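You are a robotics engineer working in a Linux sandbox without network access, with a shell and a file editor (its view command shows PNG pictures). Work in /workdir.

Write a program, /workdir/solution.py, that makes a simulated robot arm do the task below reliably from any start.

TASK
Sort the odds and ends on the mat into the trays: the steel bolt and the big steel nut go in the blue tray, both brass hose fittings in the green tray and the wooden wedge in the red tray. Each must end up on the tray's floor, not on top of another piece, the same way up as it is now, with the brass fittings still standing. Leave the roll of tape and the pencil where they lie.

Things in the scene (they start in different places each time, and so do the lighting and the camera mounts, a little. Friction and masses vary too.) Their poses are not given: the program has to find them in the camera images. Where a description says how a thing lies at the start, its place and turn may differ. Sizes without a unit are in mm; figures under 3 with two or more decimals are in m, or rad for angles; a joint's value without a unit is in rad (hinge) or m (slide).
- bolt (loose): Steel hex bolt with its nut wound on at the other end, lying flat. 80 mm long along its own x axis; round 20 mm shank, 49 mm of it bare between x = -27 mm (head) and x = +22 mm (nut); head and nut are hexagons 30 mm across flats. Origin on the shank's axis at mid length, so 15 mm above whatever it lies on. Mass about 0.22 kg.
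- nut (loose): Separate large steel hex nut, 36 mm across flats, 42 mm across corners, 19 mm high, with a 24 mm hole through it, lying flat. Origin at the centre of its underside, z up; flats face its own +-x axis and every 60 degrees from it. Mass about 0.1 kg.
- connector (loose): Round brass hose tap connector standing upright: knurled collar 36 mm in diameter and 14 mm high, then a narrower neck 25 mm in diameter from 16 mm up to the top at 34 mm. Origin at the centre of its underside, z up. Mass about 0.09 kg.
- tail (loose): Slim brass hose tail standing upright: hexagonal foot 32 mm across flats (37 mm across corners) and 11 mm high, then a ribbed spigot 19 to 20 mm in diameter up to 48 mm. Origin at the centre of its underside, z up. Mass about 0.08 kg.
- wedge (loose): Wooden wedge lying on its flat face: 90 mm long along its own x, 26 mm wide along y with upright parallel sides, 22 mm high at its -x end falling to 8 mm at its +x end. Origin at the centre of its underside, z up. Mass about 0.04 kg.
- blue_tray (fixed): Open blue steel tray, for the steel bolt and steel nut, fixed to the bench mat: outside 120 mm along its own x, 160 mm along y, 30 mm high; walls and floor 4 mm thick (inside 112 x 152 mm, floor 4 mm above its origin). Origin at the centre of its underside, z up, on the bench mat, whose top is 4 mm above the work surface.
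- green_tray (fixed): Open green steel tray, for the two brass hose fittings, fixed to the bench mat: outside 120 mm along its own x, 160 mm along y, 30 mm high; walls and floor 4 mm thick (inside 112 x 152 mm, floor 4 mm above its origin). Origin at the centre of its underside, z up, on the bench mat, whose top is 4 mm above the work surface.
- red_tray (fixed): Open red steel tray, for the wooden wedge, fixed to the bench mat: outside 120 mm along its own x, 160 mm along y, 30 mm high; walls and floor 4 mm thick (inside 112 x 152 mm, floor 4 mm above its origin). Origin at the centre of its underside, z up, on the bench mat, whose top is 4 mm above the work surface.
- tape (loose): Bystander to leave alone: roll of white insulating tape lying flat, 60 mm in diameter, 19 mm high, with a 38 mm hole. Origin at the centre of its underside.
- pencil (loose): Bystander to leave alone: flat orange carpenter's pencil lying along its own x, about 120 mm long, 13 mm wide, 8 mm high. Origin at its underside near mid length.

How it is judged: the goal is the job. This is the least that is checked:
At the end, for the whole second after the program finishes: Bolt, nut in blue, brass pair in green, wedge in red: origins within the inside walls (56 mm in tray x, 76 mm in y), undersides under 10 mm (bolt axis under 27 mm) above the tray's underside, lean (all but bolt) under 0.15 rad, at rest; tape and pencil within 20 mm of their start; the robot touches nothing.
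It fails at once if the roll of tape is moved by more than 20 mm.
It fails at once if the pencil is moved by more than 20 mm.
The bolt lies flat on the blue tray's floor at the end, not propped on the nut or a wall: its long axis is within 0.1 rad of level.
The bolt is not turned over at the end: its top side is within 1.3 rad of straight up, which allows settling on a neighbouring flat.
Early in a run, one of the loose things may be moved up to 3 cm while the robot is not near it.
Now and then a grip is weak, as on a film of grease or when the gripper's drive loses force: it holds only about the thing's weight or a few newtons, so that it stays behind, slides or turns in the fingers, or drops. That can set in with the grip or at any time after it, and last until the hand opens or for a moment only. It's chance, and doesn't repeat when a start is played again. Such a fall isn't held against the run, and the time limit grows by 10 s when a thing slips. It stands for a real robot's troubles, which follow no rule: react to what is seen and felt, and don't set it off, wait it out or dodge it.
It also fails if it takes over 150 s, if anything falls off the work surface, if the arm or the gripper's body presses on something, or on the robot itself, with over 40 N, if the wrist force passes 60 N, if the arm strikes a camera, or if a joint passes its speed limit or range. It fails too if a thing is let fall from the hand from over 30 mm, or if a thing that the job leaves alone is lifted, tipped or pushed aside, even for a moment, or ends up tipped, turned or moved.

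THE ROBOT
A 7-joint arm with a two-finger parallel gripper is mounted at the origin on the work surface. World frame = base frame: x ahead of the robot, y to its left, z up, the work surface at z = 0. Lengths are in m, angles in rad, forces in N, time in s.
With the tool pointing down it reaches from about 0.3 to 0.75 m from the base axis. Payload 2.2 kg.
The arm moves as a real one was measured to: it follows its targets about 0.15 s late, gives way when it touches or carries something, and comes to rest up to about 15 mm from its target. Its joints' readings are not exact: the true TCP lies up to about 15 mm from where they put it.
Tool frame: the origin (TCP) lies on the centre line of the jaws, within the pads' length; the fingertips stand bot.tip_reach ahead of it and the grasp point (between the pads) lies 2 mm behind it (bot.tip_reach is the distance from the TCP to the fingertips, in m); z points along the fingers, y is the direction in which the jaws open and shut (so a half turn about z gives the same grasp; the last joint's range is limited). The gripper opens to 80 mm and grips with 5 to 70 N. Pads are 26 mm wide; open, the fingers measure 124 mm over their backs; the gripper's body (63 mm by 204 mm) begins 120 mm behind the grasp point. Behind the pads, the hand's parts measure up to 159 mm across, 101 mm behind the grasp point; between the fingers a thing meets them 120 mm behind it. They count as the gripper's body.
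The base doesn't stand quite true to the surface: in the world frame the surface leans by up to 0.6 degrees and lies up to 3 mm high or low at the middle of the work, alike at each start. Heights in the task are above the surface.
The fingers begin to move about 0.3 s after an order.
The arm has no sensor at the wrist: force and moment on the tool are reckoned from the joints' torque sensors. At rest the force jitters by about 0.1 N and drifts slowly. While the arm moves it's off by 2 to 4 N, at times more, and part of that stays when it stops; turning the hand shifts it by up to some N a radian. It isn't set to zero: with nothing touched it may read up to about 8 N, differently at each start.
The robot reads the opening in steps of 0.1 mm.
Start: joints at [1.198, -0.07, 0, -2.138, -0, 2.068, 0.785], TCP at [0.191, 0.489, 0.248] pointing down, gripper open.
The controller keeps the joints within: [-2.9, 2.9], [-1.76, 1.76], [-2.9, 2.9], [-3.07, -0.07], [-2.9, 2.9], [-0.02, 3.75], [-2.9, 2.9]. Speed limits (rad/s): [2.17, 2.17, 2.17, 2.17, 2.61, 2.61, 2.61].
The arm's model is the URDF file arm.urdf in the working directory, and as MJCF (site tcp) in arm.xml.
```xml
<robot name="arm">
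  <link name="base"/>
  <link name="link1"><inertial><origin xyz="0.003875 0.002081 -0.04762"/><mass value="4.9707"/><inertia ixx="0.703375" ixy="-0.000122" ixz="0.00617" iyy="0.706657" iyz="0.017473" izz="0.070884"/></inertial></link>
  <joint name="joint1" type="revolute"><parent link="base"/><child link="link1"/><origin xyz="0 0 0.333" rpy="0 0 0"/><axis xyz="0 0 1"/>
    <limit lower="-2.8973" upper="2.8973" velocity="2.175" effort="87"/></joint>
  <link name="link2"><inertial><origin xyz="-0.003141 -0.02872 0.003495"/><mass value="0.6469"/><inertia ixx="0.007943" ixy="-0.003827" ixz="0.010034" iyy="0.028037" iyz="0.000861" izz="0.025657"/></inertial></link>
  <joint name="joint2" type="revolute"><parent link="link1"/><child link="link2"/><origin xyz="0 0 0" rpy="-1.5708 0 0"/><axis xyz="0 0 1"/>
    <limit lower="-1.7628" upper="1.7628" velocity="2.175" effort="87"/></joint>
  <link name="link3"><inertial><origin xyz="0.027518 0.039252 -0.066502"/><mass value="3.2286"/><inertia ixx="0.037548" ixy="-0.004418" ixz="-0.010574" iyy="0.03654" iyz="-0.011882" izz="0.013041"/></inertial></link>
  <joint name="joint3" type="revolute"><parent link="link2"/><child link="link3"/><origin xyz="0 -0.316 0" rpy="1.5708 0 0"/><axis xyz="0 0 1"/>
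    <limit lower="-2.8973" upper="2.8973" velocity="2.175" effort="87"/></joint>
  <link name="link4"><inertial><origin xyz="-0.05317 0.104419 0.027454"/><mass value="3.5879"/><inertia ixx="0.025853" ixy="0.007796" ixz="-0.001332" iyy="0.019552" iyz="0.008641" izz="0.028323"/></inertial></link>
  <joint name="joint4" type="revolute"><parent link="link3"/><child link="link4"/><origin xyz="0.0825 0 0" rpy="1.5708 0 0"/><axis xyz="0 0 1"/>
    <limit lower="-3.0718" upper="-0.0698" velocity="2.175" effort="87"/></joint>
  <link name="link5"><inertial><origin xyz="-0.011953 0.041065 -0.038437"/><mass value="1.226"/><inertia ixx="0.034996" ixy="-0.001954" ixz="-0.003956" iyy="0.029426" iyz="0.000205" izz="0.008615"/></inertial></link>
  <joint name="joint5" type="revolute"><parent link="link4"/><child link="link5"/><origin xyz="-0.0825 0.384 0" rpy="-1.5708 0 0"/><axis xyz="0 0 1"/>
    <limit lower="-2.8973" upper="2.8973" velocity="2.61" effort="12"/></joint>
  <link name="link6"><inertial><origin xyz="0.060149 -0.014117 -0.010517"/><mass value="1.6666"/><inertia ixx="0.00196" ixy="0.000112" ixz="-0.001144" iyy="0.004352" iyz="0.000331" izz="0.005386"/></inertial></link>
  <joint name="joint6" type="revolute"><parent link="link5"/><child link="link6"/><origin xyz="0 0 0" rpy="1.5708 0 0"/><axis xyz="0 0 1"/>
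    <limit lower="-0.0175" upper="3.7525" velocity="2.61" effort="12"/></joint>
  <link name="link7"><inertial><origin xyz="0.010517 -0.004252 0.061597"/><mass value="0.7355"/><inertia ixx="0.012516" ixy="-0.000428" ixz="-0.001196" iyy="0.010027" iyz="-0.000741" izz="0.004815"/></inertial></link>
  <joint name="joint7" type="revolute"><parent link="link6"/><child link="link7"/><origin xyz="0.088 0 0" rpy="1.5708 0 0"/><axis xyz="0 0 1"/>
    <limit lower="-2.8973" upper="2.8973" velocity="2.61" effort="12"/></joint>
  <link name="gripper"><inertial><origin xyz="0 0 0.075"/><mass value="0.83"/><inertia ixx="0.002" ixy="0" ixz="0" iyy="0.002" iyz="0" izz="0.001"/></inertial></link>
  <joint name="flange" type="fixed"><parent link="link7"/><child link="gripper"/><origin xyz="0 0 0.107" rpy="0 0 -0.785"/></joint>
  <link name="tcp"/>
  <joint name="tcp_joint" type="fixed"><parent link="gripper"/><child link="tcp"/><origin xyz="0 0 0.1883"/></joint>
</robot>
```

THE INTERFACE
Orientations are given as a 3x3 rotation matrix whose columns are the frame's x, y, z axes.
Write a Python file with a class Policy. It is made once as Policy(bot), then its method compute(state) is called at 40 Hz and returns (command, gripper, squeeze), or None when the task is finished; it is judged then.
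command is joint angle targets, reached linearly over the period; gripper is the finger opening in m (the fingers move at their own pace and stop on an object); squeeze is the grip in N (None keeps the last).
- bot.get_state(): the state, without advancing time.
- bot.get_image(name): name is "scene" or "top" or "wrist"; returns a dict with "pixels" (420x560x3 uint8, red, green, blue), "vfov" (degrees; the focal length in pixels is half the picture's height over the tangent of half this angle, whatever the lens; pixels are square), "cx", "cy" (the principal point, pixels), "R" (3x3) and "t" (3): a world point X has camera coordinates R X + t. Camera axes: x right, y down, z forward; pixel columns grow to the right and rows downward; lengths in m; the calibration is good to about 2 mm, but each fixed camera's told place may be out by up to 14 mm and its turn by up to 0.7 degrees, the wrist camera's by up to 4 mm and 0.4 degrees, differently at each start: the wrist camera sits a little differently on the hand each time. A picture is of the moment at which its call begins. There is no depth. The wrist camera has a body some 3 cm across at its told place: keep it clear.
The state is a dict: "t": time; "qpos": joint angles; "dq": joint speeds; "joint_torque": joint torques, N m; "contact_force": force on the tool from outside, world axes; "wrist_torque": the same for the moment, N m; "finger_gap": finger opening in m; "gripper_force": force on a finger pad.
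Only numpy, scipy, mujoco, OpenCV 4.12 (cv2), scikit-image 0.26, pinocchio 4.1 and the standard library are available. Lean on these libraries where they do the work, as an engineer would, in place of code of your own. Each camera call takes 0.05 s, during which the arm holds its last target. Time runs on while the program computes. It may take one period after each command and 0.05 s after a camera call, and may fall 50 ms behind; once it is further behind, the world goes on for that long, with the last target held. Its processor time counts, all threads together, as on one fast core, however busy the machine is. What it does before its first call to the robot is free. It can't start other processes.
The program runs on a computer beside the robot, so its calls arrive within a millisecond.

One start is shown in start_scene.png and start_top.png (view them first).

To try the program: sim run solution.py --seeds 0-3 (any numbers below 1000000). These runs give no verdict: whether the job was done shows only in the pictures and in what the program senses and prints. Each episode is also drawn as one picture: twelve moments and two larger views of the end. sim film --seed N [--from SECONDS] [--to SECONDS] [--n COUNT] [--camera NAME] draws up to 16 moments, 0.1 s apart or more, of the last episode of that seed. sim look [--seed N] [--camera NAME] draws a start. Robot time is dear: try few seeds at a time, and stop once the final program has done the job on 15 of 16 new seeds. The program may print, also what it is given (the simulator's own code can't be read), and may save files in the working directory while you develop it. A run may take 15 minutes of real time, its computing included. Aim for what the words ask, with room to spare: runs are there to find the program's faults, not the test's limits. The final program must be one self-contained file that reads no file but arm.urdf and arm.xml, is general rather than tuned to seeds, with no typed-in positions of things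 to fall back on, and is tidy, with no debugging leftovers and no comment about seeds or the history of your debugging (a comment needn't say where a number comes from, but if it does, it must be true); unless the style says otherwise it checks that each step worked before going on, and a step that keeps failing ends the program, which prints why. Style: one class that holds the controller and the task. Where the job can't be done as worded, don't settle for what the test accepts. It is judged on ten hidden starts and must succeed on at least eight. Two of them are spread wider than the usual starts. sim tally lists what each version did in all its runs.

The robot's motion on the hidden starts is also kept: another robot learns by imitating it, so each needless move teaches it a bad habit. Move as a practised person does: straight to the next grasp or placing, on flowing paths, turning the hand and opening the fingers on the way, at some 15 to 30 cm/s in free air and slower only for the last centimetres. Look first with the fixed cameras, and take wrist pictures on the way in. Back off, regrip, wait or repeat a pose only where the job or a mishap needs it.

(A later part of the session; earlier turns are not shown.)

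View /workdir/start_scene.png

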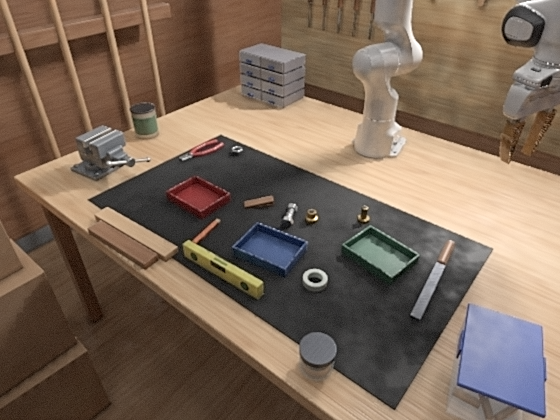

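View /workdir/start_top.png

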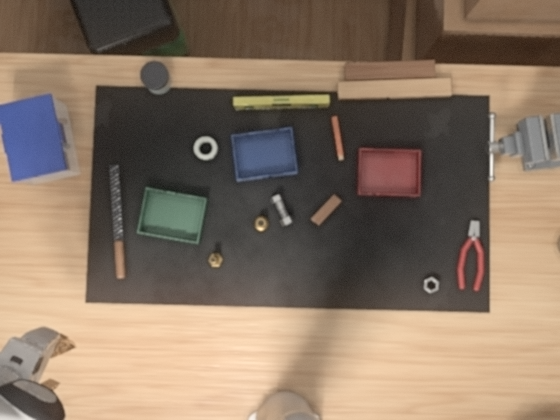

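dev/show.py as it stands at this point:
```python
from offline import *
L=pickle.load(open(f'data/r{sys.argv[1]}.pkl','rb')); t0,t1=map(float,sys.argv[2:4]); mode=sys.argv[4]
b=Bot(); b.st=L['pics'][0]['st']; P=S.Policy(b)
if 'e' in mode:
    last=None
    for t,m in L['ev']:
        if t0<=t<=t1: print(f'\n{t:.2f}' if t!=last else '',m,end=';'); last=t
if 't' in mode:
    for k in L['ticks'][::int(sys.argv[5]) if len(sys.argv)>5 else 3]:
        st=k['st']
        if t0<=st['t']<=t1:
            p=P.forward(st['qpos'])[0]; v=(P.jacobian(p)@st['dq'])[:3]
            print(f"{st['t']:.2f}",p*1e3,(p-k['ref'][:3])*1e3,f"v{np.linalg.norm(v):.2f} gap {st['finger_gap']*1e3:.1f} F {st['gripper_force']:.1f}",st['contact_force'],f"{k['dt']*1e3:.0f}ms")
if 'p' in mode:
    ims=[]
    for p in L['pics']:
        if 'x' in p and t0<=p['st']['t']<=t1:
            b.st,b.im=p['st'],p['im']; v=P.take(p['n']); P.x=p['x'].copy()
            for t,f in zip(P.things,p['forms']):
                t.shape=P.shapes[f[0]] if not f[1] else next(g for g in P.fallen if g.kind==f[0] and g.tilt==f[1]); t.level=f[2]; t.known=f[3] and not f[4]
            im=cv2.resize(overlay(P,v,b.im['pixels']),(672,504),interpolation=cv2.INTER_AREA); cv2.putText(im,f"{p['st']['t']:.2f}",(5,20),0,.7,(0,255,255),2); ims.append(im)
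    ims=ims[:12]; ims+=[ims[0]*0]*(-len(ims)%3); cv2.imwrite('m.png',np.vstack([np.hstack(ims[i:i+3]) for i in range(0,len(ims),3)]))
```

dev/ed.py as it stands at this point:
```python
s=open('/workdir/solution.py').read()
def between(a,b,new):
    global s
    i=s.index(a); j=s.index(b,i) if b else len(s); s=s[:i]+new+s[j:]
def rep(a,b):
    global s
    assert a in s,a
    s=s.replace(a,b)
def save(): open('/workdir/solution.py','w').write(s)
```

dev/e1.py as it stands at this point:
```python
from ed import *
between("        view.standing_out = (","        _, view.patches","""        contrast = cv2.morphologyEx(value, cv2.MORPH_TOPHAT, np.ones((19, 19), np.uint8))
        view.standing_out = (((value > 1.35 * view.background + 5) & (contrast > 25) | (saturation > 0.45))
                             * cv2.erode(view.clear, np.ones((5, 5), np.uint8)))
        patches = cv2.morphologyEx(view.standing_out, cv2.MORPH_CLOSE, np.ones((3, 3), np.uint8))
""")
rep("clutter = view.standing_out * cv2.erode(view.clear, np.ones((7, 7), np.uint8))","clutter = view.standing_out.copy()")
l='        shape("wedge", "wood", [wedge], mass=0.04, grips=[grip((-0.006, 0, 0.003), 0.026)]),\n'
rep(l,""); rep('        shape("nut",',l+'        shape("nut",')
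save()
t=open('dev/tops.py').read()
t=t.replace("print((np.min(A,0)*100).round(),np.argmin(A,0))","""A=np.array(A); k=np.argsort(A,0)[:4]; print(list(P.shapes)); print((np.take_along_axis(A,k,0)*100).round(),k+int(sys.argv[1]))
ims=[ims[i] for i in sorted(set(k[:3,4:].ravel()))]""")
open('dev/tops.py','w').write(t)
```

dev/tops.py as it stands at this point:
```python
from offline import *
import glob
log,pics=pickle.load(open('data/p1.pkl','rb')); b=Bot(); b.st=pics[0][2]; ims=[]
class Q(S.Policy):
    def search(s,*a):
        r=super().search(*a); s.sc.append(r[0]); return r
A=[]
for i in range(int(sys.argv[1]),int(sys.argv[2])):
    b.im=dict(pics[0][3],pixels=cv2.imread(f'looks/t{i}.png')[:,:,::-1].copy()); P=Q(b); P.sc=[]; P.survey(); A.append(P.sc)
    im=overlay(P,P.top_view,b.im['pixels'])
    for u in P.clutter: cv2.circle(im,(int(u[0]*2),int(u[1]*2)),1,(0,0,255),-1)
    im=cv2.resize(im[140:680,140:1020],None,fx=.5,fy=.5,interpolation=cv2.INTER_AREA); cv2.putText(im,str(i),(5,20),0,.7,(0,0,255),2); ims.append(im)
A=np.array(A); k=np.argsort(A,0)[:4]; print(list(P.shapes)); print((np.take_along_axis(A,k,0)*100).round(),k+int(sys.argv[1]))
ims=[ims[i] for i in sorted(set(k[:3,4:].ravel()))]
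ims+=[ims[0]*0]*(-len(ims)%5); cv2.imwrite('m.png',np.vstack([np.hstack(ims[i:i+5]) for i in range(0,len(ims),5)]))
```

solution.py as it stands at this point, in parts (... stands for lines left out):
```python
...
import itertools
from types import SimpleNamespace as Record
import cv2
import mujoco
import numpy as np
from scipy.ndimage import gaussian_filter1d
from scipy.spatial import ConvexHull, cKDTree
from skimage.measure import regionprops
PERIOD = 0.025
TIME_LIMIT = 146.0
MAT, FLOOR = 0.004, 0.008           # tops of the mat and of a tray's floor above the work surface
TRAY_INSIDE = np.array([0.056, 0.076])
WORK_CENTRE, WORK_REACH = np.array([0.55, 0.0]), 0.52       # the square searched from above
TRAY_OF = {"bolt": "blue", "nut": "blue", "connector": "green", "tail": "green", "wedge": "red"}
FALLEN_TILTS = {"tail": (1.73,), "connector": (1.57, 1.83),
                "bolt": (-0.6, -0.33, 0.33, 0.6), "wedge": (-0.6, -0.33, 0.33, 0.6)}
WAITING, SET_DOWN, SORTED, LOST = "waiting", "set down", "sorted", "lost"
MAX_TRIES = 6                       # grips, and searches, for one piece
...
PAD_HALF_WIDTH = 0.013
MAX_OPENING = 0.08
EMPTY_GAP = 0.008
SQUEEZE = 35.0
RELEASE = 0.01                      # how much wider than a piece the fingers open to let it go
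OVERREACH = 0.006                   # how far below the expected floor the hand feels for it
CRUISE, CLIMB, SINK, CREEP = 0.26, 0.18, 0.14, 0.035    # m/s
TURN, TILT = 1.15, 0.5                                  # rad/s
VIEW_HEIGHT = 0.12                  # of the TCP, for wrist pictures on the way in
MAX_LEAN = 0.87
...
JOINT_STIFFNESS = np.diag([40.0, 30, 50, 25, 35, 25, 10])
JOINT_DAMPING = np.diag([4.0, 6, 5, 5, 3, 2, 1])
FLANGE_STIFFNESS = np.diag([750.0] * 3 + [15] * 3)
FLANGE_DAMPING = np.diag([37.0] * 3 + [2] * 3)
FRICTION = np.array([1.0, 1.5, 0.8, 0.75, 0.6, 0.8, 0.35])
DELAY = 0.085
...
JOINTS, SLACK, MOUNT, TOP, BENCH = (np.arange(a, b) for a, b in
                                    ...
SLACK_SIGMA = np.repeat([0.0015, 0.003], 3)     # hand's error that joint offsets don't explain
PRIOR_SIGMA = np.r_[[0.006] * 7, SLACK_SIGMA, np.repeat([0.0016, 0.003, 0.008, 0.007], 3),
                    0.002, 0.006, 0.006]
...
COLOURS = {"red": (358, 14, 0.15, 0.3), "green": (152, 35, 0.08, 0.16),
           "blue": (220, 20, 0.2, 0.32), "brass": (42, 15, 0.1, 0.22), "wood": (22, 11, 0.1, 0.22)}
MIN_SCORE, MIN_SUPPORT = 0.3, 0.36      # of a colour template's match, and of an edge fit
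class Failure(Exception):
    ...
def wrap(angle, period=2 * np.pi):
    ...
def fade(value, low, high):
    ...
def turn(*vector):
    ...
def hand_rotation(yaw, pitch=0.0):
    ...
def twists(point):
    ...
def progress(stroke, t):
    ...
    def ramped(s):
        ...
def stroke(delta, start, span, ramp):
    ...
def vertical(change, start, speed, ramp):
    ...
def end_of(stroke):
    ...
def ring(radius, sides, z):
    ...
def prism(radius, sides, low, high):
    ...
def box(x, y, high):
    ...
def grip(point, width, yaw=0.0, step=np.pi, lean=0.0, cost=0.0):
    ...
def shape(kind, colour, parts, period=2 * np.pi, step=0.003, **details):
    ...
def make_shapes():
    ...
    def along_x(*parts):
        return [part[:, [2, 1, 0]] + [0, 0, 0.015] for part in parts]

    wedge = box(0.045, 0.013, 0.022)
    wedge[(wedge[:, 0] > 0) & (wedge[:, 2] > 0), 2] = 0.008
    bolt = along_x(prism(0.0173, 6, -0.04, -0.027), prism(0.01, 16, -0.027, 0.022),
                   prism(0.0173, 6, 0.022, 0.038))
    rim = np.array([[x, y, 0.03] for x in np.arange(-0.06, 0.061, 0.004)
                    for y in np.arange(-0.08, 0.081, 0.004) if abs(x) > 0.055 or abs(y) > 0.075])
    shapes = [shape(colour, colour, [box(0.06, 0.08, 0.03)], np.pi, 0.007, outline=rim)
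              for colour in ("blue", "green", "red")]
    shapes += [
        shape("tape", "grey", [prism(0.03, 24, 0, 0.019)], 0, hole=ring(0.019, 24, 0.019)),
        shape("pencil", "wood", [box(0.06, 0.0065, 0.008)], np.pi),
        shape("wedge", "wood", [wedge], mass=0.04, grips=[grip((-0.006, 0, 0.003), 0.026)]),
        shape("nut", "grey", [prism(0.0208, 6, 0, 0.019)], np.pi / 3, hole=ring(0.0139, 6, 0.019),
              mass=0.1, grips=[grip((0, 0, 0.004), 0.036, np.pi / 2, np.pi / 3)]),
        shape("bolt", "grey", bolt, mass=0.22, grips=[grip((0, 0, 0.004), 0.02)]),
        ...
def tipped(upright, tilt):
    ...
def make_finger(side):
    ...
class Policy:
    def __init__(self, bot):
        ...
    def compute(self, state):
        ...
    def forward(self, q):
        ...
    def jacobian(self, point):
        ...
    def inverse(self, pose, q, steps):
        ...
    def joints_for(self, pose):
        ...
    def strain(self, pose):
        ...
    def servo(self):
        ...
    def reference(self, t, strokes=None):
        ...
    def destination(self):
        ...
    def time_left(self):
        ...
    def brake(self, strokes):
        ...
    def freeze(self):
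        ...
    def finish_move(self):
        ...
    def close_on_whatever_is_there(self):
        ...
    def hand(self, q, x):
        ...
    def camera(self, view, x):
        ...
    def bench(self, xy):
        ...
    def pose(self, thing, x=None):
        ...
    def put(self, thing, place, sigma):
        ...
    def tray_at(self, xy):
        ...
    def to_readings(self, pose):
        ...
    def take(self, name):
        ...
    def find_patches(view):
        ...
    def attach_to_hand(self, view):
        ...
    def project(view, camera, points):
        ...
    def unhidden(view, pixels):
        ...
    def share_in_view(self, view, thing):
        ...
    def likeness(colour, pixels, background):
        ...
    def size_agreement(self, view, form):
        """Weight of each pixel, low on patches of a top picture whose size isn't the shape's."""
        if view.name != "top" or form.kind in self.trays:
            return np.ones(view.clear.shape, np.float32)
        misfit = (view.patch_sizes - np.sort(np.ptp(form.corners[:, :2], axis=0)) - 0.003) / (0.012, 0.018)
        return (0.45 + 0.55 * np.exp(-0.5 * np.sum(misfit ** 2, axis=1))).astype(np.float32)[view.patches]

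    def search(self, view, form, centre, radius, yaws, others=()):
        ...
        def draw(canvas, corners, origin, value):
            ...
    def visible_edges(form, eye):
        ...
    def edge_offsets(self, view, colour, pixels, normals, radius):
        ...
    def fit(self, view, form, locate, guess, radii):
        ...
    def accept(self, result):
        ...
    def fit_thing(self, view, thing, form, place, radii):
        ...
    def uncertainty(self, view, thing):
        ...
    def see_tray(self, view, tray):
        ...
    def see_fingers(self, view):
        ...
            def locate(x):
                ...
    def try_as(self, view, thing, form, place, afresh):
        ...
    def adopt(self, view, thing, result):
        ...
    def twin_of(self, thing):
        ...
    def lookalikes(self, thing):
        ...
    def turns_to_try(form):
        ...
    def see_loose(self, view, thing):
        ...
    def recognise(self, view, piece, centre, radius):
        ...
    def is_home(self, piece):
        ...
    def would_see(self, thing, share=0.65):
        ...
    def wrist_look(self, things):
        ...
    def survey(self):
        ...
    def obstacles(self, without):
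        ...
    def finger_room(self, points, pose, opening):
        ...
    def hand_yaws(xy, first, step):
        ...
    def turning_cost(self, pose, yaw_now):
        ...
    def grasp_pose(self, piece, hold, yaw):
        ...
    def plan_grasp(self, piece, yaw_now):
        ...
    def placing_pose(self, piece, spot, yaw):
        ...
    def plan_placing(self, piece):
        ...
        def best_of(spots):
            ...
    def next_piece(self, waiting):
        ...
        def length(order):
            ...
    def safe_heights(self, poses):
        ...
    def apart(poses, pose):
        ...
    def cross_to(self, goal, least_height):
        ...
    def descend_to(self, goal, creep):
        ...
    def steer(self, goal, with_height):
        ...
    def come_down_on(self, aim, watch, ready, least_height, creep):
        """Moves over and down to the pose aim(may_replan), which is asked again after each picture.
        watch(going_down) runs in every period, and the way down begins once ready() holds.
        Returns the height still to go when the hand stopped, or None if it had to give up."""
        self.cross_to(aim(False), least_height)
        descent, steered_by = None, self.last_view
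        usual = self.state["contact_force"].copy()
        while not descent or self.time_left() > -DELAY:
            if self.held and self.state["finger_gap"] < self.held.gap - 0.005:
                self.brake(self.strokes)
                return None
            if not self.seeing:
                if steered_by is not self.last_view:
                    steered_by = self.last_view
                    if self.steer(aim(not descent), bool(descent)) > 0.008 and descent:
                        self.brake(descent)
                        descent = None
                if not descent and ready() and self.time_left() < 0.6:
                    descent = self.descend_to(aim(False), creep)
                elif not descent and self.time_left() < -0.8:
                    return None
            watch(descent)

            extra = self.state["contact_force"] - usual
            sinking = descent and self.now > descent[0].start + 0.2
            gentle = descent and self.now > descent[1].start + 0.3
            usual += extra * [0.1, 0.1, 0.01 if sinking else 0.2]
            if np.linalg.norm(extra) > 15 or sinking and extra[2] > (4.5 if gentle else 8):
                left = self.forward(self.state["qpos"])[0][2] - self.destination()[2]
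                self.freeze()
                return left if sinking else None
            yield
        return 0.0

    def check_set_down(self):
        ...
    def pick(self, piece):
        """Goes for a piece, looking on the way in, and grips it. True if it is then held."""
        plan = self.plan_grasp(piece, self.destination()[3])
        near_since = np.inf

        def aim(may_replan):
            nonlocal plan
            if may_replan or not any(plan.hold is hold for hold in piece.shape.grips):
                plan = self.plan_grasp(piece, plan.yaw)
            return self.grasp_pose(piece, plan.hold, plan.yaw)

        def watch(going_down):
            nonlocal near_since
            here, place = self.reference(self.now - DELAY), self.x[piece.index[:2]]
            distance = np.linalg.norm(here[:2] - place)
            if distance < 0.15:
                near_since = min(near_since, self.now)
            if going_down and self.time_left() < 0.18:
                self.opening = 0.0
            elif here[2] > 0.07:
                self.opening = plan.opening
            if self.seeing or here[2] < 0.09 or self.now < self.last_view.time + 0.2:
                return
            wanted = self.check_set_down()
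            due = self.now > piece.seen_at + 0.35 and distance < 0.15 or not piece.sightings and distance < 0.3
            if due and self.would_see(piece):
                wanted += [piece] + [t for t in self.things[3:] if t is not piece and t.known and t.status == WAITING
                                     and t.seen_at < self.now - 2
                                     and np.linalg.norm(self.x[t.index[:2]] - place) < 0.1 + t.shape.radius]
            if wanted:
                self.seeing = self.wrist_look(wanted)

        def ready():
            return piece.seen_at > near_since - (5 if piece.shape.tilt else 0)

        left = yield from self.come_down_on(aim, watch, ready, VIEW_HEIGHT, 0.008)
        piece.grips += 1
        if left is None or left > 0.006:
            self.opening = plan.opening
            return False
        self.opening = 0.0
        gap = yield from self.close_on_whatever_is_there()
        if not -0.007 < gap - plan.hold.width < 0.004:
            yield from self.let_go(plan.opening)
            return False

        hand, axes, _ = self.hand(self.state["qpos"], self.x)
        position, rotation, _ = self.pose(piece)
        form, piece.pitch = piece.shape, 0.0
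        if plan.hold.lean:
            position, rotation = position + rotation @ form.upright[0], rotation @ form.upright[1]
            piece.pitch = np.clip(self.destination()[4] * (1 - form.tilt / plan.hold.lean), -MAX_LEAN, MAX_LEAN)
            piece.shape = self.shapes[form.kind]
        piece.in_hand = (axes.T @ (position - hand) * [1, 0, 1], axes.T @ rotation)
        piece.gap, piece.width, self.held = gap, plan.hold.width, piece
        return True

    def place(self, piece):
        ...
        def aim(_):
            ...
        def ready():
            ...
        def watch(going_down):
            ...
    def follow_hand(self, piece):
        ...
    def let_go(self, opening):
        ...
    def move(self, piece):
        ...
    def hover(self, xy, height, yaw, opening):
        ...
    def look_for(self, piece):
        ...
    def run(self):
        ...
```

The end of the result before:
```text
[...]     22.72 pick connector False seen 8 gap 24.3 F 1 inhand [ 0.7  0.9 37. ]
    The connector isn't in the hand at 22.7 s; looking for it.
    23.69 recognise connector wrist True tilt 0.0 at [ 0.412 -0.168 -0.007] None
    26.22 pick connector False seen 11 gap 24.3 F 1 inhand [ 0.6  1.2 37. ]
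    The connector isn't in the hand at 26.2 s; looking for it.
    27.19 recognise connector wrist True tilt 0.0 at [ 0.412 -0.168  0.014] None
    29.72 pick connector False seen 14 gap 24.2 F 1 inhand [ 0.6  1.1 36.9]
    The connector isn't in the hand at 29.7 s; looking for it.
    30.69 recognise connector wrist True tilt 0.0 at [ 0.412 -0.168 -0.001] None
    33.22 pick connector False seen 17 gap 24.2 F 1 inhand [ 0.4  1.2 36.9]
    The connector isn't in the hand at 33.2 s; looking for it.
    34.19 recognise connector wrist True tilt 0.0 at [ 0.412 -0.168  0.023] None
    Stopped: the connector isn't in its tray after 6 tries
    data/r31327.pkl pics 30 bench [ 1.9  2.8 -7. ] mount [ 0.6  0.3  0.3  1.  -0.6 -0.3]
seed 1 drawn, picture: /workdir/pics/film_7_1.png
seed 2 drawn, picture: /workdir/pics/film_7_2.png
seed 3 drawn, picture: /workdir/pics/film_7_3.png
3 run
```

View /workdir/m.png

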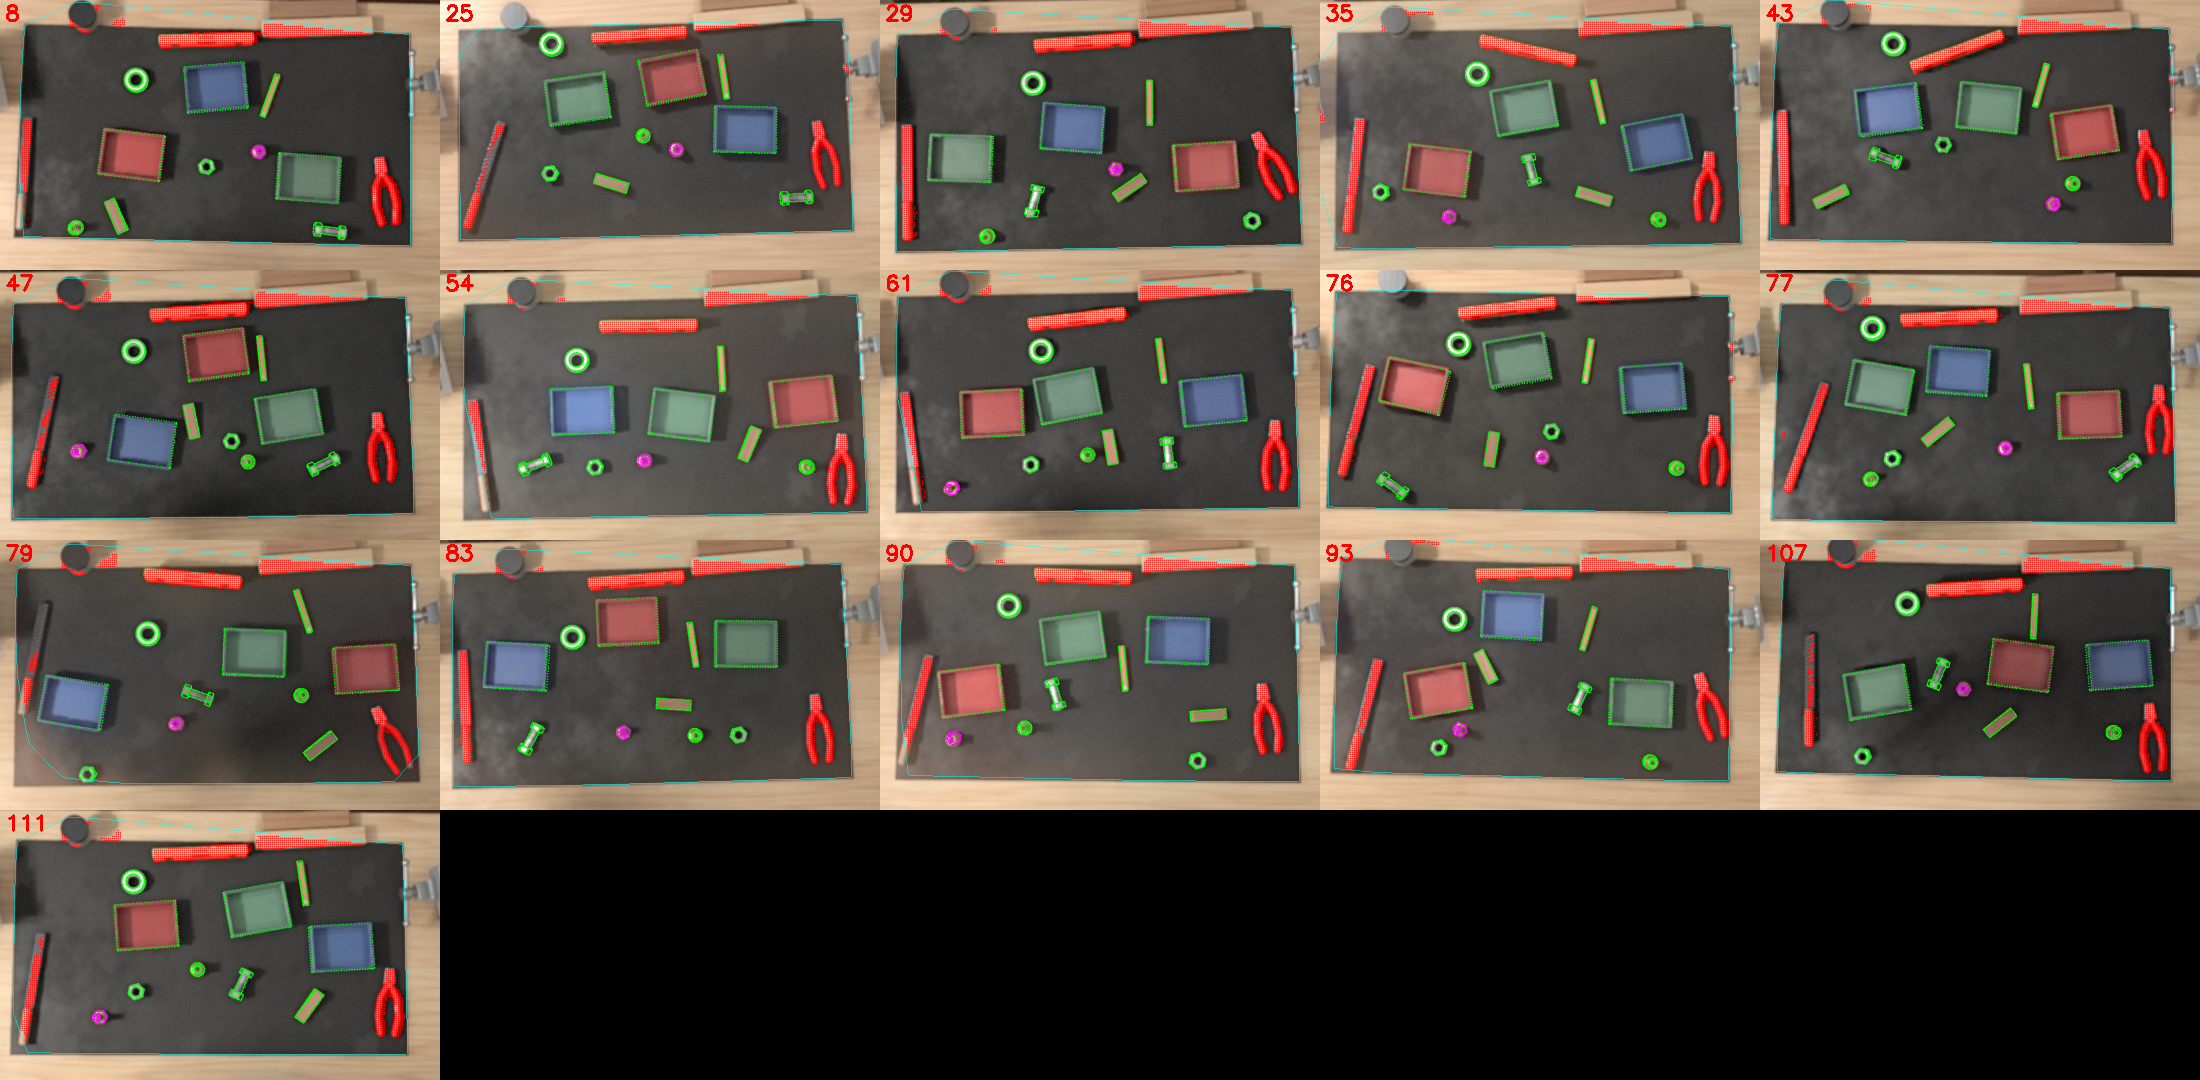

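```bash
cd /workdir; python dev/show.py 31327 14.6 15.6 t 1; python dev/show.py 31327 18.3 19.3 t 1; python dev/show.py 31327 13 20 ep
```

View /workdir/m.png

```text
14.62 [ 416.4 -168.2   48.4] [ 0.2 -0.2  1.2] v0.00 gap 49.0 F 0.0 [ 0.8 -1.7 -0.2] 1ms
14.64 [ 416.3 -168.2   48.4] [ 0.1 -0.3  1.2] v0.00 gap 49.0 F 0.0 [ 0.6 -1.9 -0.2] 0ms
14.67 [ 416.3 -168.2   48.4] [ 0.1 -0.3  1.2] v0.00 gap 48.3 F 0.0 [ 0.8 -1.7 -0.2] 0ms
14.69 [ 416.3 -168.2   48.4] [ 0.1 -0.3  1.2] v0.00 gap 46.8 F 0.0 [ 0.8 -1.8 -0.1] 1ms
14.72 [ 416.3 -168.2   48.4] [ 0.1 -0.3  1.2] v0.00 gap 44.9 F 0.0 [ 0.7 -1.7 -0.1] 0ms
14.74 [ 416.3 -168.2   48.4] [ 0.1 -0.3  1.2] v0.00 gap 42.8 F 0.0 [ 0.7 -1.8 -0.1] 0ms
14.77 [ 416.3 -168.2   48.4] [ 0.1 -0.3  1.2] v0.00 gap 40.5 F 0.0 [ 0.6 -1.9 -0.2] 0ms
14.79 [ 416.3 -168.2   48.4] [ 0.1 -0.2  1.1] v0.00 gap 38.2 F 0.0 [ 0.6 -1.7 -0.2] 0ms
14.82 [ 416.3 -168.2   48.3] [ 0.1 -0.2  1.1] v0.00 gap 35.7 F 0.0 [ 0.7 -1.9 -0.2] 0ms
14.84 [ 416.2 -168.2   48.3] [ 0.  -0.2  1.1] v0.00 gap 33.3 F 0.0 [ 0.6 -1.9 -0.2] 0ms
14.87 [ 416.2 -168.2   48.3] [-0.  -0.2  1.1] v0.00 gap 30.9 F 0.0 [ 0.7 -2.  -0.1] 0ms
14.89 [ 416.2 -168.1   48.3] [-0.1 -0.2  1.1] v0.00 gap 28.3 F 0.0 [ 0.6 -1.6 -0.1] 0ms
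14.92 [ 416.1 -168.1   48.2] [-0.1 -0.1  1. ] v0.00 gap 25.9 F 0.8 [ 0.6 -0.7  0.8] 0ms
14.94 [ 416.1 -168.    48.2] [-0.1  0.   1. ] v0.01 gap 23.3 F 2.8 [ 0.7 -1.7 -0.1] 0ms
14.97 [ 416.2 -167.9   48.2] [-0.   0.1  1. ] v0.00 gap 21.2 F 35.4 [ 0.5 -2.2  0. ] 0ms
14.99 [ 416.2 -167.9   48.2] [-0.   0.1  1. ] v0.00 gap 21.1 F 35.0 [ 0.8 -1.7  0.2] 0ms
15.02 [ 416.1 -167.9   48.2] [-0.1  0.1  1. ] v0.00 gap 21.1 F 35.0 [ 0.7 -1.5  0.1] 12ms
15.04 [ 416.1 -167.9   48.2] [-0.1  0.1  1. ] v0.00 gap 21.1 F 35.0 [ 0.7 -1.6  0.4] 0ms
15.07 [ 416.1 -167.9   48.2] [-0.1  0.1  1. ] v0.00 gap 21.1 F 35.0 [ 0.8 -1.7 -0. ] 0ms
15.09 [ 416.2 -167.9   48.2] [-0.1  0.1  1. ] v0.00 gap 21.1 F 35.0 [ 0.9 -1.6  0. ] 1ms
15.12 [ 416.2 -167.9   48.2] [-0.   0.1  1. ] v0.00 gap 21.1 F 35.0 [ 0.9 -1.7 -0.2] 0ms
15.14 [ 416.3 -167.9   48.4] [0.1 0.  1.1] v0.01 gap 19.3 F 26.3 [ 0.3 -1.7 -2. ] 0ms
15.17 [ 416.4 -168.    48.8] [ 0.2 -0.1  1.1] v0.02 gap 20.9 F 11.9 [ 0.6 -1.5 -1.9] 0ms
15.19 [ 416.7 -168.2   49.6] [ 0.5 -0.2  1.2] v0.04 gap 21.6 F 8.8 [ 0.8 -1.6 -2. ] 0ms
15.22 [ 416.8 -168.2   51. ] [ 0.6 -0.3  1.3] v0.06 gap 21.6 F 7.9 [ 0.7 -1.8 -1.9] 0ms
15.24 [ 416.9 -168.3   52.8] [ 0.7 -0.3  1.4] v0.09 gap 21.2 F 7.6 [ 0.5 -1.7 -1.7] 0ms
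15.27 [ 417.  -168.4   55.2] [ 0.8 -0.4  1.5] v0.11 gap 20.6 F 7.5 [ 0.8 -1.3 -1.9] 0ms
15.29 [ 417.1 -168.5   58.1] [ 0.9 -0.5  1.5] v0.13 gap 19.2 F 7.4 [ 0.7 -1.1 -1.7] 0ms
15.32 [ 417.3 -168.7   61.5] [ 1.  -0.6  1.6] v0.15 gap 14.2 F 0.0 [ 0.  -0.8 -1.3] 1ms
15.34 [ 417.7 -169.3   65.4] [ 1.1 -0.8  1.6] v0.17 gap 9.2 F 0.0 [ 0.6 -1.1 -0.8] 0ms
15.37 [ 418.3 -170.1   69.6] [ 1.3 -1.   1.6] v0.18 gap 5.4 F 0.0 [ 0.7 -1.4 -0.3] 1ms
15.39 [ 419.1 -171.2   74. ] [ 1.5 -1.2  1.6] v0.19 gap 3.2 F 0.0 [ 0.6 -1.5 -0.1] 0ms
15.42 [ 420.2 -172.7   78.4] [ 1.8 -1.4  1.5] v0.19 gap 1.8 F 0.0 [ 0.7 -1.8 -0.4] 0ms
15.44 [ 421.5 -174.5   82.8] [ 2.  -1.5  1.4] v0.20 gap 1.1 F 0.0 [ 0.8 -2.7 -0.5] 0ms
15.47 [ 423.  -176.5   87. ] [ 2.1 -1.5  1.2] v0.19 gap 0.6 F 0.0 [ 1.4 -1.9 -0.2] 0ms
15.49 [ 424.5 -178.7   90.7] [ 2.  -1.3  0.8] v0.18 gap 0.5 F 0.0 [ 1.2 -1.9 -0. ] 1ms
15.52 [ 426.2 -181.1   94. ] [ 2.  -1.1  0.3] v0.17 gap 0.5 F 0.0 [ 1.5 -1.7  0.7] 0ms
15.54 [ 427.9 -183.6   96.7] [ 1.9 -0.9 -0.2] v0.16 gap 0.5 F 0.0 [ 1.1 -2.   0.6] 0ms
15.57 [ 429.6 -186.2   99. ] [ 1.7 -0.6 -0.7] v0.15 gap 0.5 F 0.0 [ 1.6 -2.7  0.6] 0ms
15.59 [ 431.3 -188.7  100.7] [ 1.5 -0.3 -1.2] v0.13 gap 0.5 F 0.0 [ 1.2 -2.3  0.9] 0ms
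18.32 [ 416.  -168.8   48.9] [0.1 0.1 1.3] v0.00 gap 49.0 F 0.0 [ 2.4 -2.9  0.6] 1ms
18.34 [ 416.  -168.8   48.9] [0.  0.1 1.3] v0.00 gap 49.0 F 0.0 [ 2.4 -2.9  1.2] 0ms
18.37 [ 416.  -168.8   48.9] [0.  0.1 1.3] v0.00 gap 49.0 F 0.0 [ 2.3 -2.8  1.1] 0ms
18.39 [ 415.9 -168.8   48.9] [0.  0.1 1.3] v0.00 gap 49.0 F 0.0 [ 2.5 -3.1  0.9] 0ms
18.42 [ 415.9 -168.8   48.9] [0.  0.1 1.3] v0.00 gap 48.3 F 0.0 [ 2.5 -3.1  1.1] 1ms
18.44 [ 416.  -168.8   48.9] [0.  0.1 1.3] v0.00 gap 46.8 F 0.0 [ 2.2 -2.8  1. ] 0ms
18.47 [ 416.  -168.8   48.9] [0.  0.1 1.3] v0.00 gap 44.9 F 0.0 [ 2.4 -3.   0.9] 0ms
18.49 [ 416.  -168.7   48.9] [0.  0.1 1.3] v0.00 gap 42.8 F 0.0 [ 2.6 -3.2  1.1] 0ms
18.52 [ 416.  -168.7   48.9] [0.  0.1 1.3] v0.00 gap 40.5 F 0.0 [ 2.4 -3.1  1. ] 0ms
18.54 [ 416.  -168.7   48.8] [0.  0.1 1.3] v0.00 gap 38.2 F 0.0 [ 2.3 -3.   1. ] 0ms
18.57 [ 416.  -168.7   48.8] [0.  0.1 1.3] v0.00 gap 35.7 F 0.0 [ 2.6 -3.   1.1] 0ms
18.59 [ 416.  -168.7   48.8] [0.  0.1 1.3] v0.00 gap 33.3 F 0.0 [ 2.5 -3.   1. ] 0ms
18.62 [ 416.  -168.7   48.8] [0.  0.1 1.2] v0.00 gap 30.9 F 0.0 [ 2.5 -2.9  1.1] 0ms
18.64 [ 415.9 -168.7   48.8] [0.  0.1 1.2] v0.00 gap 28.3 F 0.0 [ 2.5 -3.1  0.9] 0ms
18.67 [ 415.9 -168.7   48.8] [-0.   0.2  1.2] v0.00 gap 25.9 F 0.4 [ 2.7 -2.3  1.1] 0ms
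18.69 [ 415.9 -168.6   48.8] [-0.   0.2  1.2] v0.00 gap 23.3 F 2.7 [ 2.4 -1.9  1.6] 0ms
18.72 [ 416.  -168.5   48.8] [0.  0.4 1.2] v0.00 gap 21.0 F 15.2 [ 2.4 -2.7  1. ] 0ms
18.74 [ 415.9 -168.4   48.8] [0.  0.4 1.2] v0.00 gap 18.7 F 34.6 [ 2.5 -3.2  0.7] 0ms
18.77 [ 415.9 -168.4   48.8] [-0.   0.4  1.2] v0.00 gap 17.9 F 35.0 [ 2.6 -2.8  1. ] 1ms
18.79 [ 415.9 -168.4   48.8] [-0.   0.4  1.2] v0.00 gap 17.9 F 35.0 [ 2.8 -2.6  0.9] 1ms
18.82 [ 415.9 -168.4   48.8] [-0.   0.4  1.2] v0.00 gap 17.8 F 35.0 [ 2.8 -2.7  0.9] 0ms
18.84 [ 415.9 -168.4   48.8] [-0.   0.4  1.2] v0.00 gap 17.8 F 35.0 [ 2.7 -2.6  1. ] 0ms
18.87 [ 415.9 -168.4   48.7] [-0.   0.4  1.2] v0.00 gap 17.8 F 35.0 [ 2.8 -2.7  1. ] 0ms
18.89 [ 415.9 -168.4   48.7] [-0.   0.4  1.2] v0.00 gap 17.8 F 35.0 [ 2.8 -2.7  0.9] 0ms
18.92 [ 415.9 -168.4   48.8] [-0.   0.4  1.2] v0.00 gap 17.8 F 35.0 [ 2.7 -2.7  1.1] 0ms
18.94 [ 415.9 -168.4   48.8] [-0.   0.4  1.2] v0.00 gap 17.8 F 35.0 [ 2.9 -2.7  1.1] 0ms
18.97 [ 415.9 -168.4   48.7] [-0.   0.4  1.2] v0.00 gap 17.8 F 35.0 [ 2.8 -2.5  1.1] 0ms
18.99 [ 415.9 -168.4   48.7] [-0.   0.4  1.1] v0.00 gap 17.8 F 35.0 [ 2.9 -2.7  1.1] 0ms
19.02 [ 415.9 -168.4   48.7] [-0.   0.4  1.1] v0.00 gap 17.8 F 35.0 [ 2.8 -2.5  1.1] 0ms
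19.04 [ 415.9 -168.4   48.7] [-0.   0.4  1.1] v0.00 gap 17.8 F 35.0 [ 2.8 -2.7  1.2] 1ms
19.07 [ 415.9 -168.4   48.7] [-0.1  0.4  1.1] v0.00 gap 17.8 F 35.0 [ 2.9 -2.6  0.9] 0ms
19.09 [ 415.9 -168.4   48.7] [-0.1  0.4  1.1] v0.00 gap 17.8 F 35.0 [ 2.9 -2.6  1.1] 0ms
19.12 [ 415.9 -168.4   48.7] [-0.1  0.4  1.1] v0.00 gap 17.8 F 35.0 [ 2.8 -2.5  1.1] 0ms
19.14 [ 415.9 -168.4   48.7] [-0.1  0.4  1.1] v0.00 gap 18.8 F 23.7 [ 2.8 -2.7  1.1] 0ms
19.17 [ 415.9 -168.4   48.7] [-0.1  0.4  1.1] v0.00 gap 20.4 F 13.7 [ 2.9 -2.7  1.3] 0ms
19.19 [ 415.9 -168.4   48.7] [-0.1  0.4  1.1] v0.00 gap 22.2 F 5.3 [ 2.7 -2.5  1.3] 0ms
19.22 [ 415.9 -168.4   48.7] [-0.1  0.4  1.1] v0.00 gap 24.2 F 0.8 [ 2.7 -2.4  1.4] 4ms
19.24 [ 415.8 -168.4   48.7] [-0.1  0.4  1.1] v0.00 gap 26.5 F 0.0 [ 2.6 -2.8  1.1] 0ms
19.27 [ 415.7 -168.4   48.6] [-0.2  0.4  1. ] v0.01 gap 28.8 F 0.0 [ 2.3 -2.9  1.2] 0ms
19.29 [ 415.5 -168.5   48.6] [-0.4  0.4  1. ] v0.01 gap 31.1 F 0.0 [ 2.4 -3.   1. ] 0ms

13.04 fit finger 0.53/0; fit finger 0.84/0; fit green 0.94/2; search tail 0.71;
13.12 fit tail 0.51/0; fit tail 0.38/1; fit tail 0.34/1;
13.14 steer [ -1.  -1. -78.   3.  -0.];
13.34 fit green 0.90/0; search connector 0.67;
13.42 fit connector 0.53/1;
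13.44 steer [ -1.  -1. -78.   1.  -0.];
13.72 fit green 0.90/0; search connector 0.66;
13.79 fit connector 0.55/1;
13.82 steer [-0.  0.  0.  1. -0.];
15.02 pick connector True seen 2 gap 21.1 F 35 inhand [ 0.3  0.3 36.9];   placing room 13 spot (0, 0.036) cost 0.7;
15.32 place connector False;
16.69 fit green 0.67/1; search connector 0.66; fit connector 0.63/0; search connector1.57 0.61; fit connector1.57 0.19/0; fit connector1.57 0.23/0; search connector1.83 0.60; fit connector1.83 0.18/0; fit connector1.83 0.20/0; recognise connector wrist True tilt 0.0 at [ 0.412 -0.167  0.037] None;
17.09 fit green 0.89/0; search connector 0.67;
17.17 fit connector 0.60/0;
17.19 steer [ -0.  -0. -78.  -0.  -0.];
17.49 fit green 0.88/0; search connector 0.66;
17.57 fit connector 0.52/0;
17.59 steer [ 0.  0. -0.  0. -0.];
19.22 pick connector False seen 5 gap 24.2 F 1 inhand [ 0.6  0.8 37.2];
```

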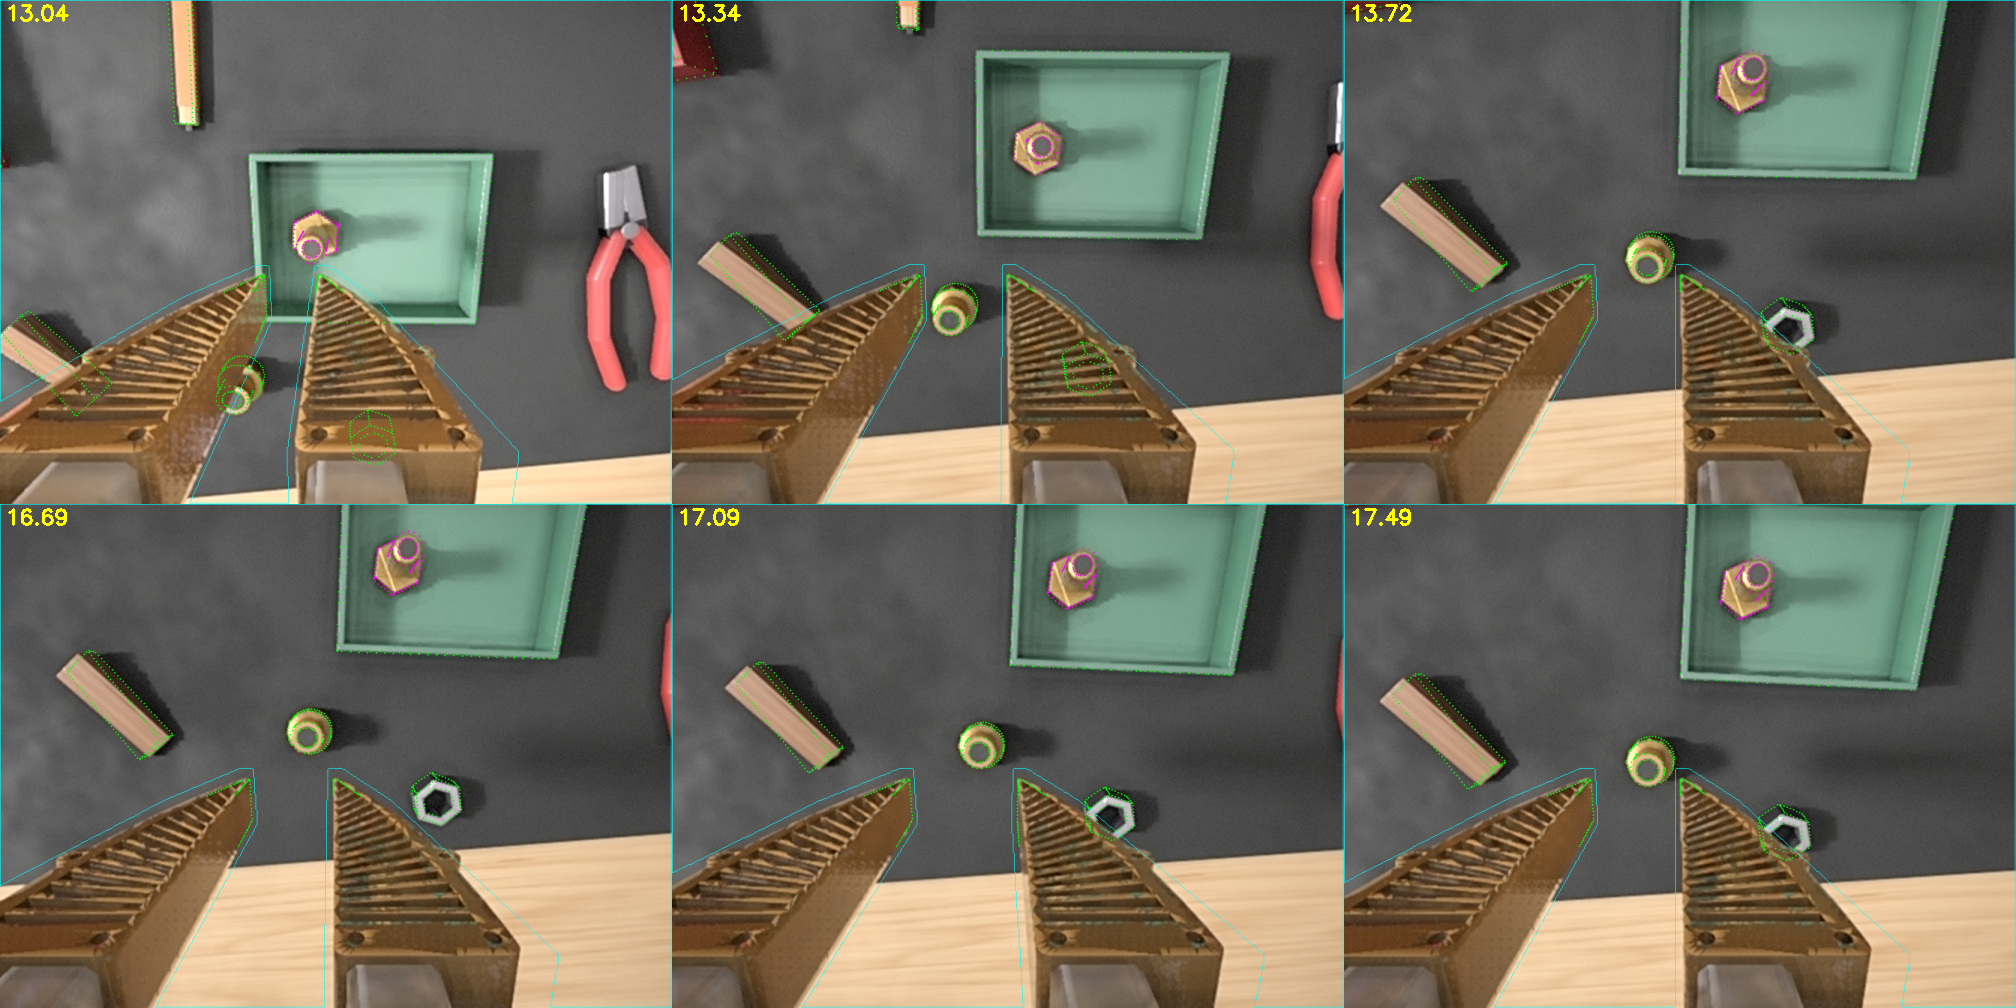

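```bash
cd /workdir; cat > dev/e1.py <<'E'
from ed import *
rep("if not -0.007 < gap - plan.hold.width < 0.004:","if not -0.011 < gap - plan.hold.width < 0.004:      # the pads give by some millimetres")
rep("self.held.gap - 0.005","self.held.gap - 0.007")
rep("misfit = (view.patch_sizes - np.sort(np.ptp(form.corners[:, :2], axis=0)) - 0.003) / (0.012, 0.018)",
"size = form.bright_size or np.sort(np.ptp(form.corners[:, :2], axis=0)) + 0.003\n        misfit = (view.patch_sizes - size) / (0.012, 0.018)")
rep("tilt=0.0","tilt=0.0, bright_size=None")
rep('shape("bolt", "grey", bolt, mass','shape("bolt", "grey", bolt, bright_size=(0.027, 0.082), mass')
rep("(0.45 + 0.55 *","(0.4 + 0.6 *")
save()
E
python dev/e1.py; python dev/tops.py 0 120
cat > dev/droptail.py <<'E'


Logged = Policy
class Policy(Logged):
    dropped=None; until=-1; t0=None
    def compute(s,st):
        r=super().compute(st)
        if r is None: return r
        if s.dropped is None: s.dropped=set(); s.rng=np.random.default_rng(zlib.crc32(s.L['pics'][1]['im']['R'].tobytes())+SALT)
        h=s.held
        if h and h.shape.kind in KINDS and h.shape.kind not in s.dropped and len(s.strokes)>1:
            if s.t0 is None: s.t0=s.now+s.rng.uniform(0.1,s.time_left()-0.1)
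            if s.now>s.t0: s.dropped.add(h.shape.kind); s.until=s.now+.12; s.t0=None; s.ev(f'DROP {h.shape.kind}')
        return (r[0],0.06,r[2]) if s.now<s.until else r
E
cat > dev/drop.sh <<'E'
#!/bin/bash
cd /workdir; (cat solution.py dev/tail.py; echo "KINDS='${2:-bolt nut wedge tail connector}'.split(); SALT=${3:-0}"; cat dev/droptail.py) > dev/dropping.py; sim run dev/dropping.py --seeds $1
E
chmod +x dev/drop.sh; dev/drop.sh 4-5
```

```text
['blue', 'green', 'red', 'tape', 'pencil', 'wedge', 'nut', 'bolt', 'connector', 'tail']
[[62. 82. 83. 64. 29. 52. 40. 42. 51. 48.]
 [72. 82. 85. 67. 45. 53. 64. 45. 61. 50.]
 [77. 83. 85. 67. 48. 58. 65. 46. 62. 52.]
 [78. 84. 85. 67. 49. 58. 66. 48. 63. 55.]] [[ 66  69  79  65 107  47  79  43  90  90]
 [115  72  60  39  47  61  29  25  83  54]
 [ 79  81  68  77 111   8  77  76  93  35]
 [ 19  25  73  40  89  28 109  81  23   2]]
seed 4: ran (49.38 s, 0.58 s of it while the program computed)
  peaks (forces smoothed over 0.04 s; joint_speed as a share of its limit): {'wrist_N': 15.51, 'joint_speed': 0.58}
  printed:
    3.87 pick tail True seen 2 gap 16.1 F 35 inhand [-0.1  0.6 35.1]
    4.99 DROP tail
    5.59   touch 14.0 above goal
    8.74 pick wedge True seen 3 gap 23.7 F 35 inhand [-5.7  0.5 21.2]
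    9.92 DROP wedge
    10.59 place wedge False
    The wedge isn't in the hand at 10.7 s; looking for it.
    11.99 recognise wedge wrist True tilt 0.0 at [ 0.476 -0.045  4.784] None
    13.92 pick connector True seen 2 gap 21.5 F 35 inhand [-0.7  1.8 38.2]
    16.02 DROP connector
    16.67   touch 17.6 above goal
    20.39 pick nut True seen 3 gap 32.6 F 35 inhand [-0.5  1.1 22.2]
    21.02 DROP nut
    21.69 place nut False
    The nut isn't in the hand at 21.9 s; looking for it.
    23.02 recognise nut wrist True tilt 0.0 at [0.572 0.088 0.087] blue
    25.39 recognise connector wrist True tilt 0.0 at [ 0.611  0.313 -0.045] green
    30.49 pick bolt True seen 2 gap 15.2 F 35 inhand [-0.4 -0.9 22.3]
    31.22 DROP bolt
    31.89 place bolt False
    The bolt isn't in the hand at 31.9 s; looking for it.
    33.37 recognise bolt wrist True tilt 0.0 at [ 0.455 -0.185  2.726] None
    35.42 pick bolt True seen 5 gap 15.2 F 35 inhand [-0.6 -0.1 22.4]
    35.75 place bolt False
    The bolt isn't in the hand at 35.8 s; looking for it.
    37.10 recognise bolt wrist True tilt 0.0 at [ 0.455 -0.185  9.008] None
    39.16 pick bolt True seen 8 gap 15.2 F 35 inhand [-0.6 -0.4 22.4]
    44.28 pick wedge True seen 8 gap 22.2 F 35 inhand [-7.  -0.2 21.8]
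    All five pieces were seen in their trays.
    data/r28203.pkl pics 39 bench [-0.2  1.4 -5.7] mount [ 0.2  1.7 -1.8  3.2  0.9  2.3]
seed 5: ran (49.01 s, 0.51 s of it while the program computed)
  peaks (forces smoothed over 0.04 s; joint_speed as a share of its limit): {'wrist_N': 7.34, 'joint_speed': 0.51}
  printed:
    2.94 pick bolt True seen 3 gap 17.0 F 35 inhand [ 1.   1.2 22.7]
    4.09 DROP bolt
    4.77 place bolt False
    The bolt isn't in the hand at 4.8 s; looking for it.
    6.27 recognise bolt wrist True tilt 0.0 at [0.444 0.051 2.874] None
    8.81 pick tail True seen 4 gap 16.0 F 35 inhand [-0.   0.9 35.1]
    9.16 DROP tail
    9.83 place tail False
    The tail isn't in the hand at 9.8 s; looking for it.
    11.23 recognise tail wrist True tilt 1.73 at [0.532 0.061 0.022] None
    14.18 pick bolt True seen 6 gap 17.0 F 35 inhand [ 0.2  0.2 22.1]
    19.71 pick connector True seen 2 gap 21.2 F 35 inhand [ 0.8  0.3 36.9]
    20.16 DROP connector
    20.81 place connector False
    The connector isn't in the hand at 20.9 s; looking for it.
    22.08 recognise connector wrist True tilt 1.57 at [ 0.619 -0.087  0.536] green
    25.28 pick wedge True seen 2 gap 22.0 F 35 inhand [-6.4  0.3 21.2]
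    26.78 DROP wedge
    27.46 place wedge False
    The wedge isn't in the hand at 27.5 s; looking for it.
    29.03 recognise wedge wrist True tilt 0.0 at [0.468 0.102 4.259] None
    31.13 pick wedge True seen 5 gap 21.8 F 37 inhand [-6.2  0.5 21.3]
    37.58 pick tail False seen 5 gap 44.0 F 0 inhand [69.8  2.4 92.7]
    The tail isn't in the hand at 37.6 s; looking for it.
    40.51 recognise tail wrist False tilt 1.73 at [0.531 0.063 0.021] None
    41.43 recognise tail wrist True tilt 0.0 at [0.523 0.06  0.484] None
    43.43 pick tail False seen 6 gap 44.0 F 0 inhand [  2.6   3.  116.4]
    The tail isn't in the hand at 43.4 s; looking for it.
    44.08 recognise tail wrist False tilt 0.0 at [0.523 0.06  0.484] None
    45.01 recognise tail wrist False tilt 0.0 at [0.523 0.06  0.484] None
    47.61 recognise tail top False tilt 0.0 at [0.523 0.06  0.484] None
    Stopped: can't find the tail
    data/r56741.pkl pics 53 bench [ 0.8  0.5 -4.5] mount [-0.7  3.4 -0.7 -0.3 -0.6 -0.3]
seed 4 drawn, picture: /workdir/pics/film_9_4.png
seed 5 drawn, picture: /workdir/pics/film_9_5.png
2 run
```

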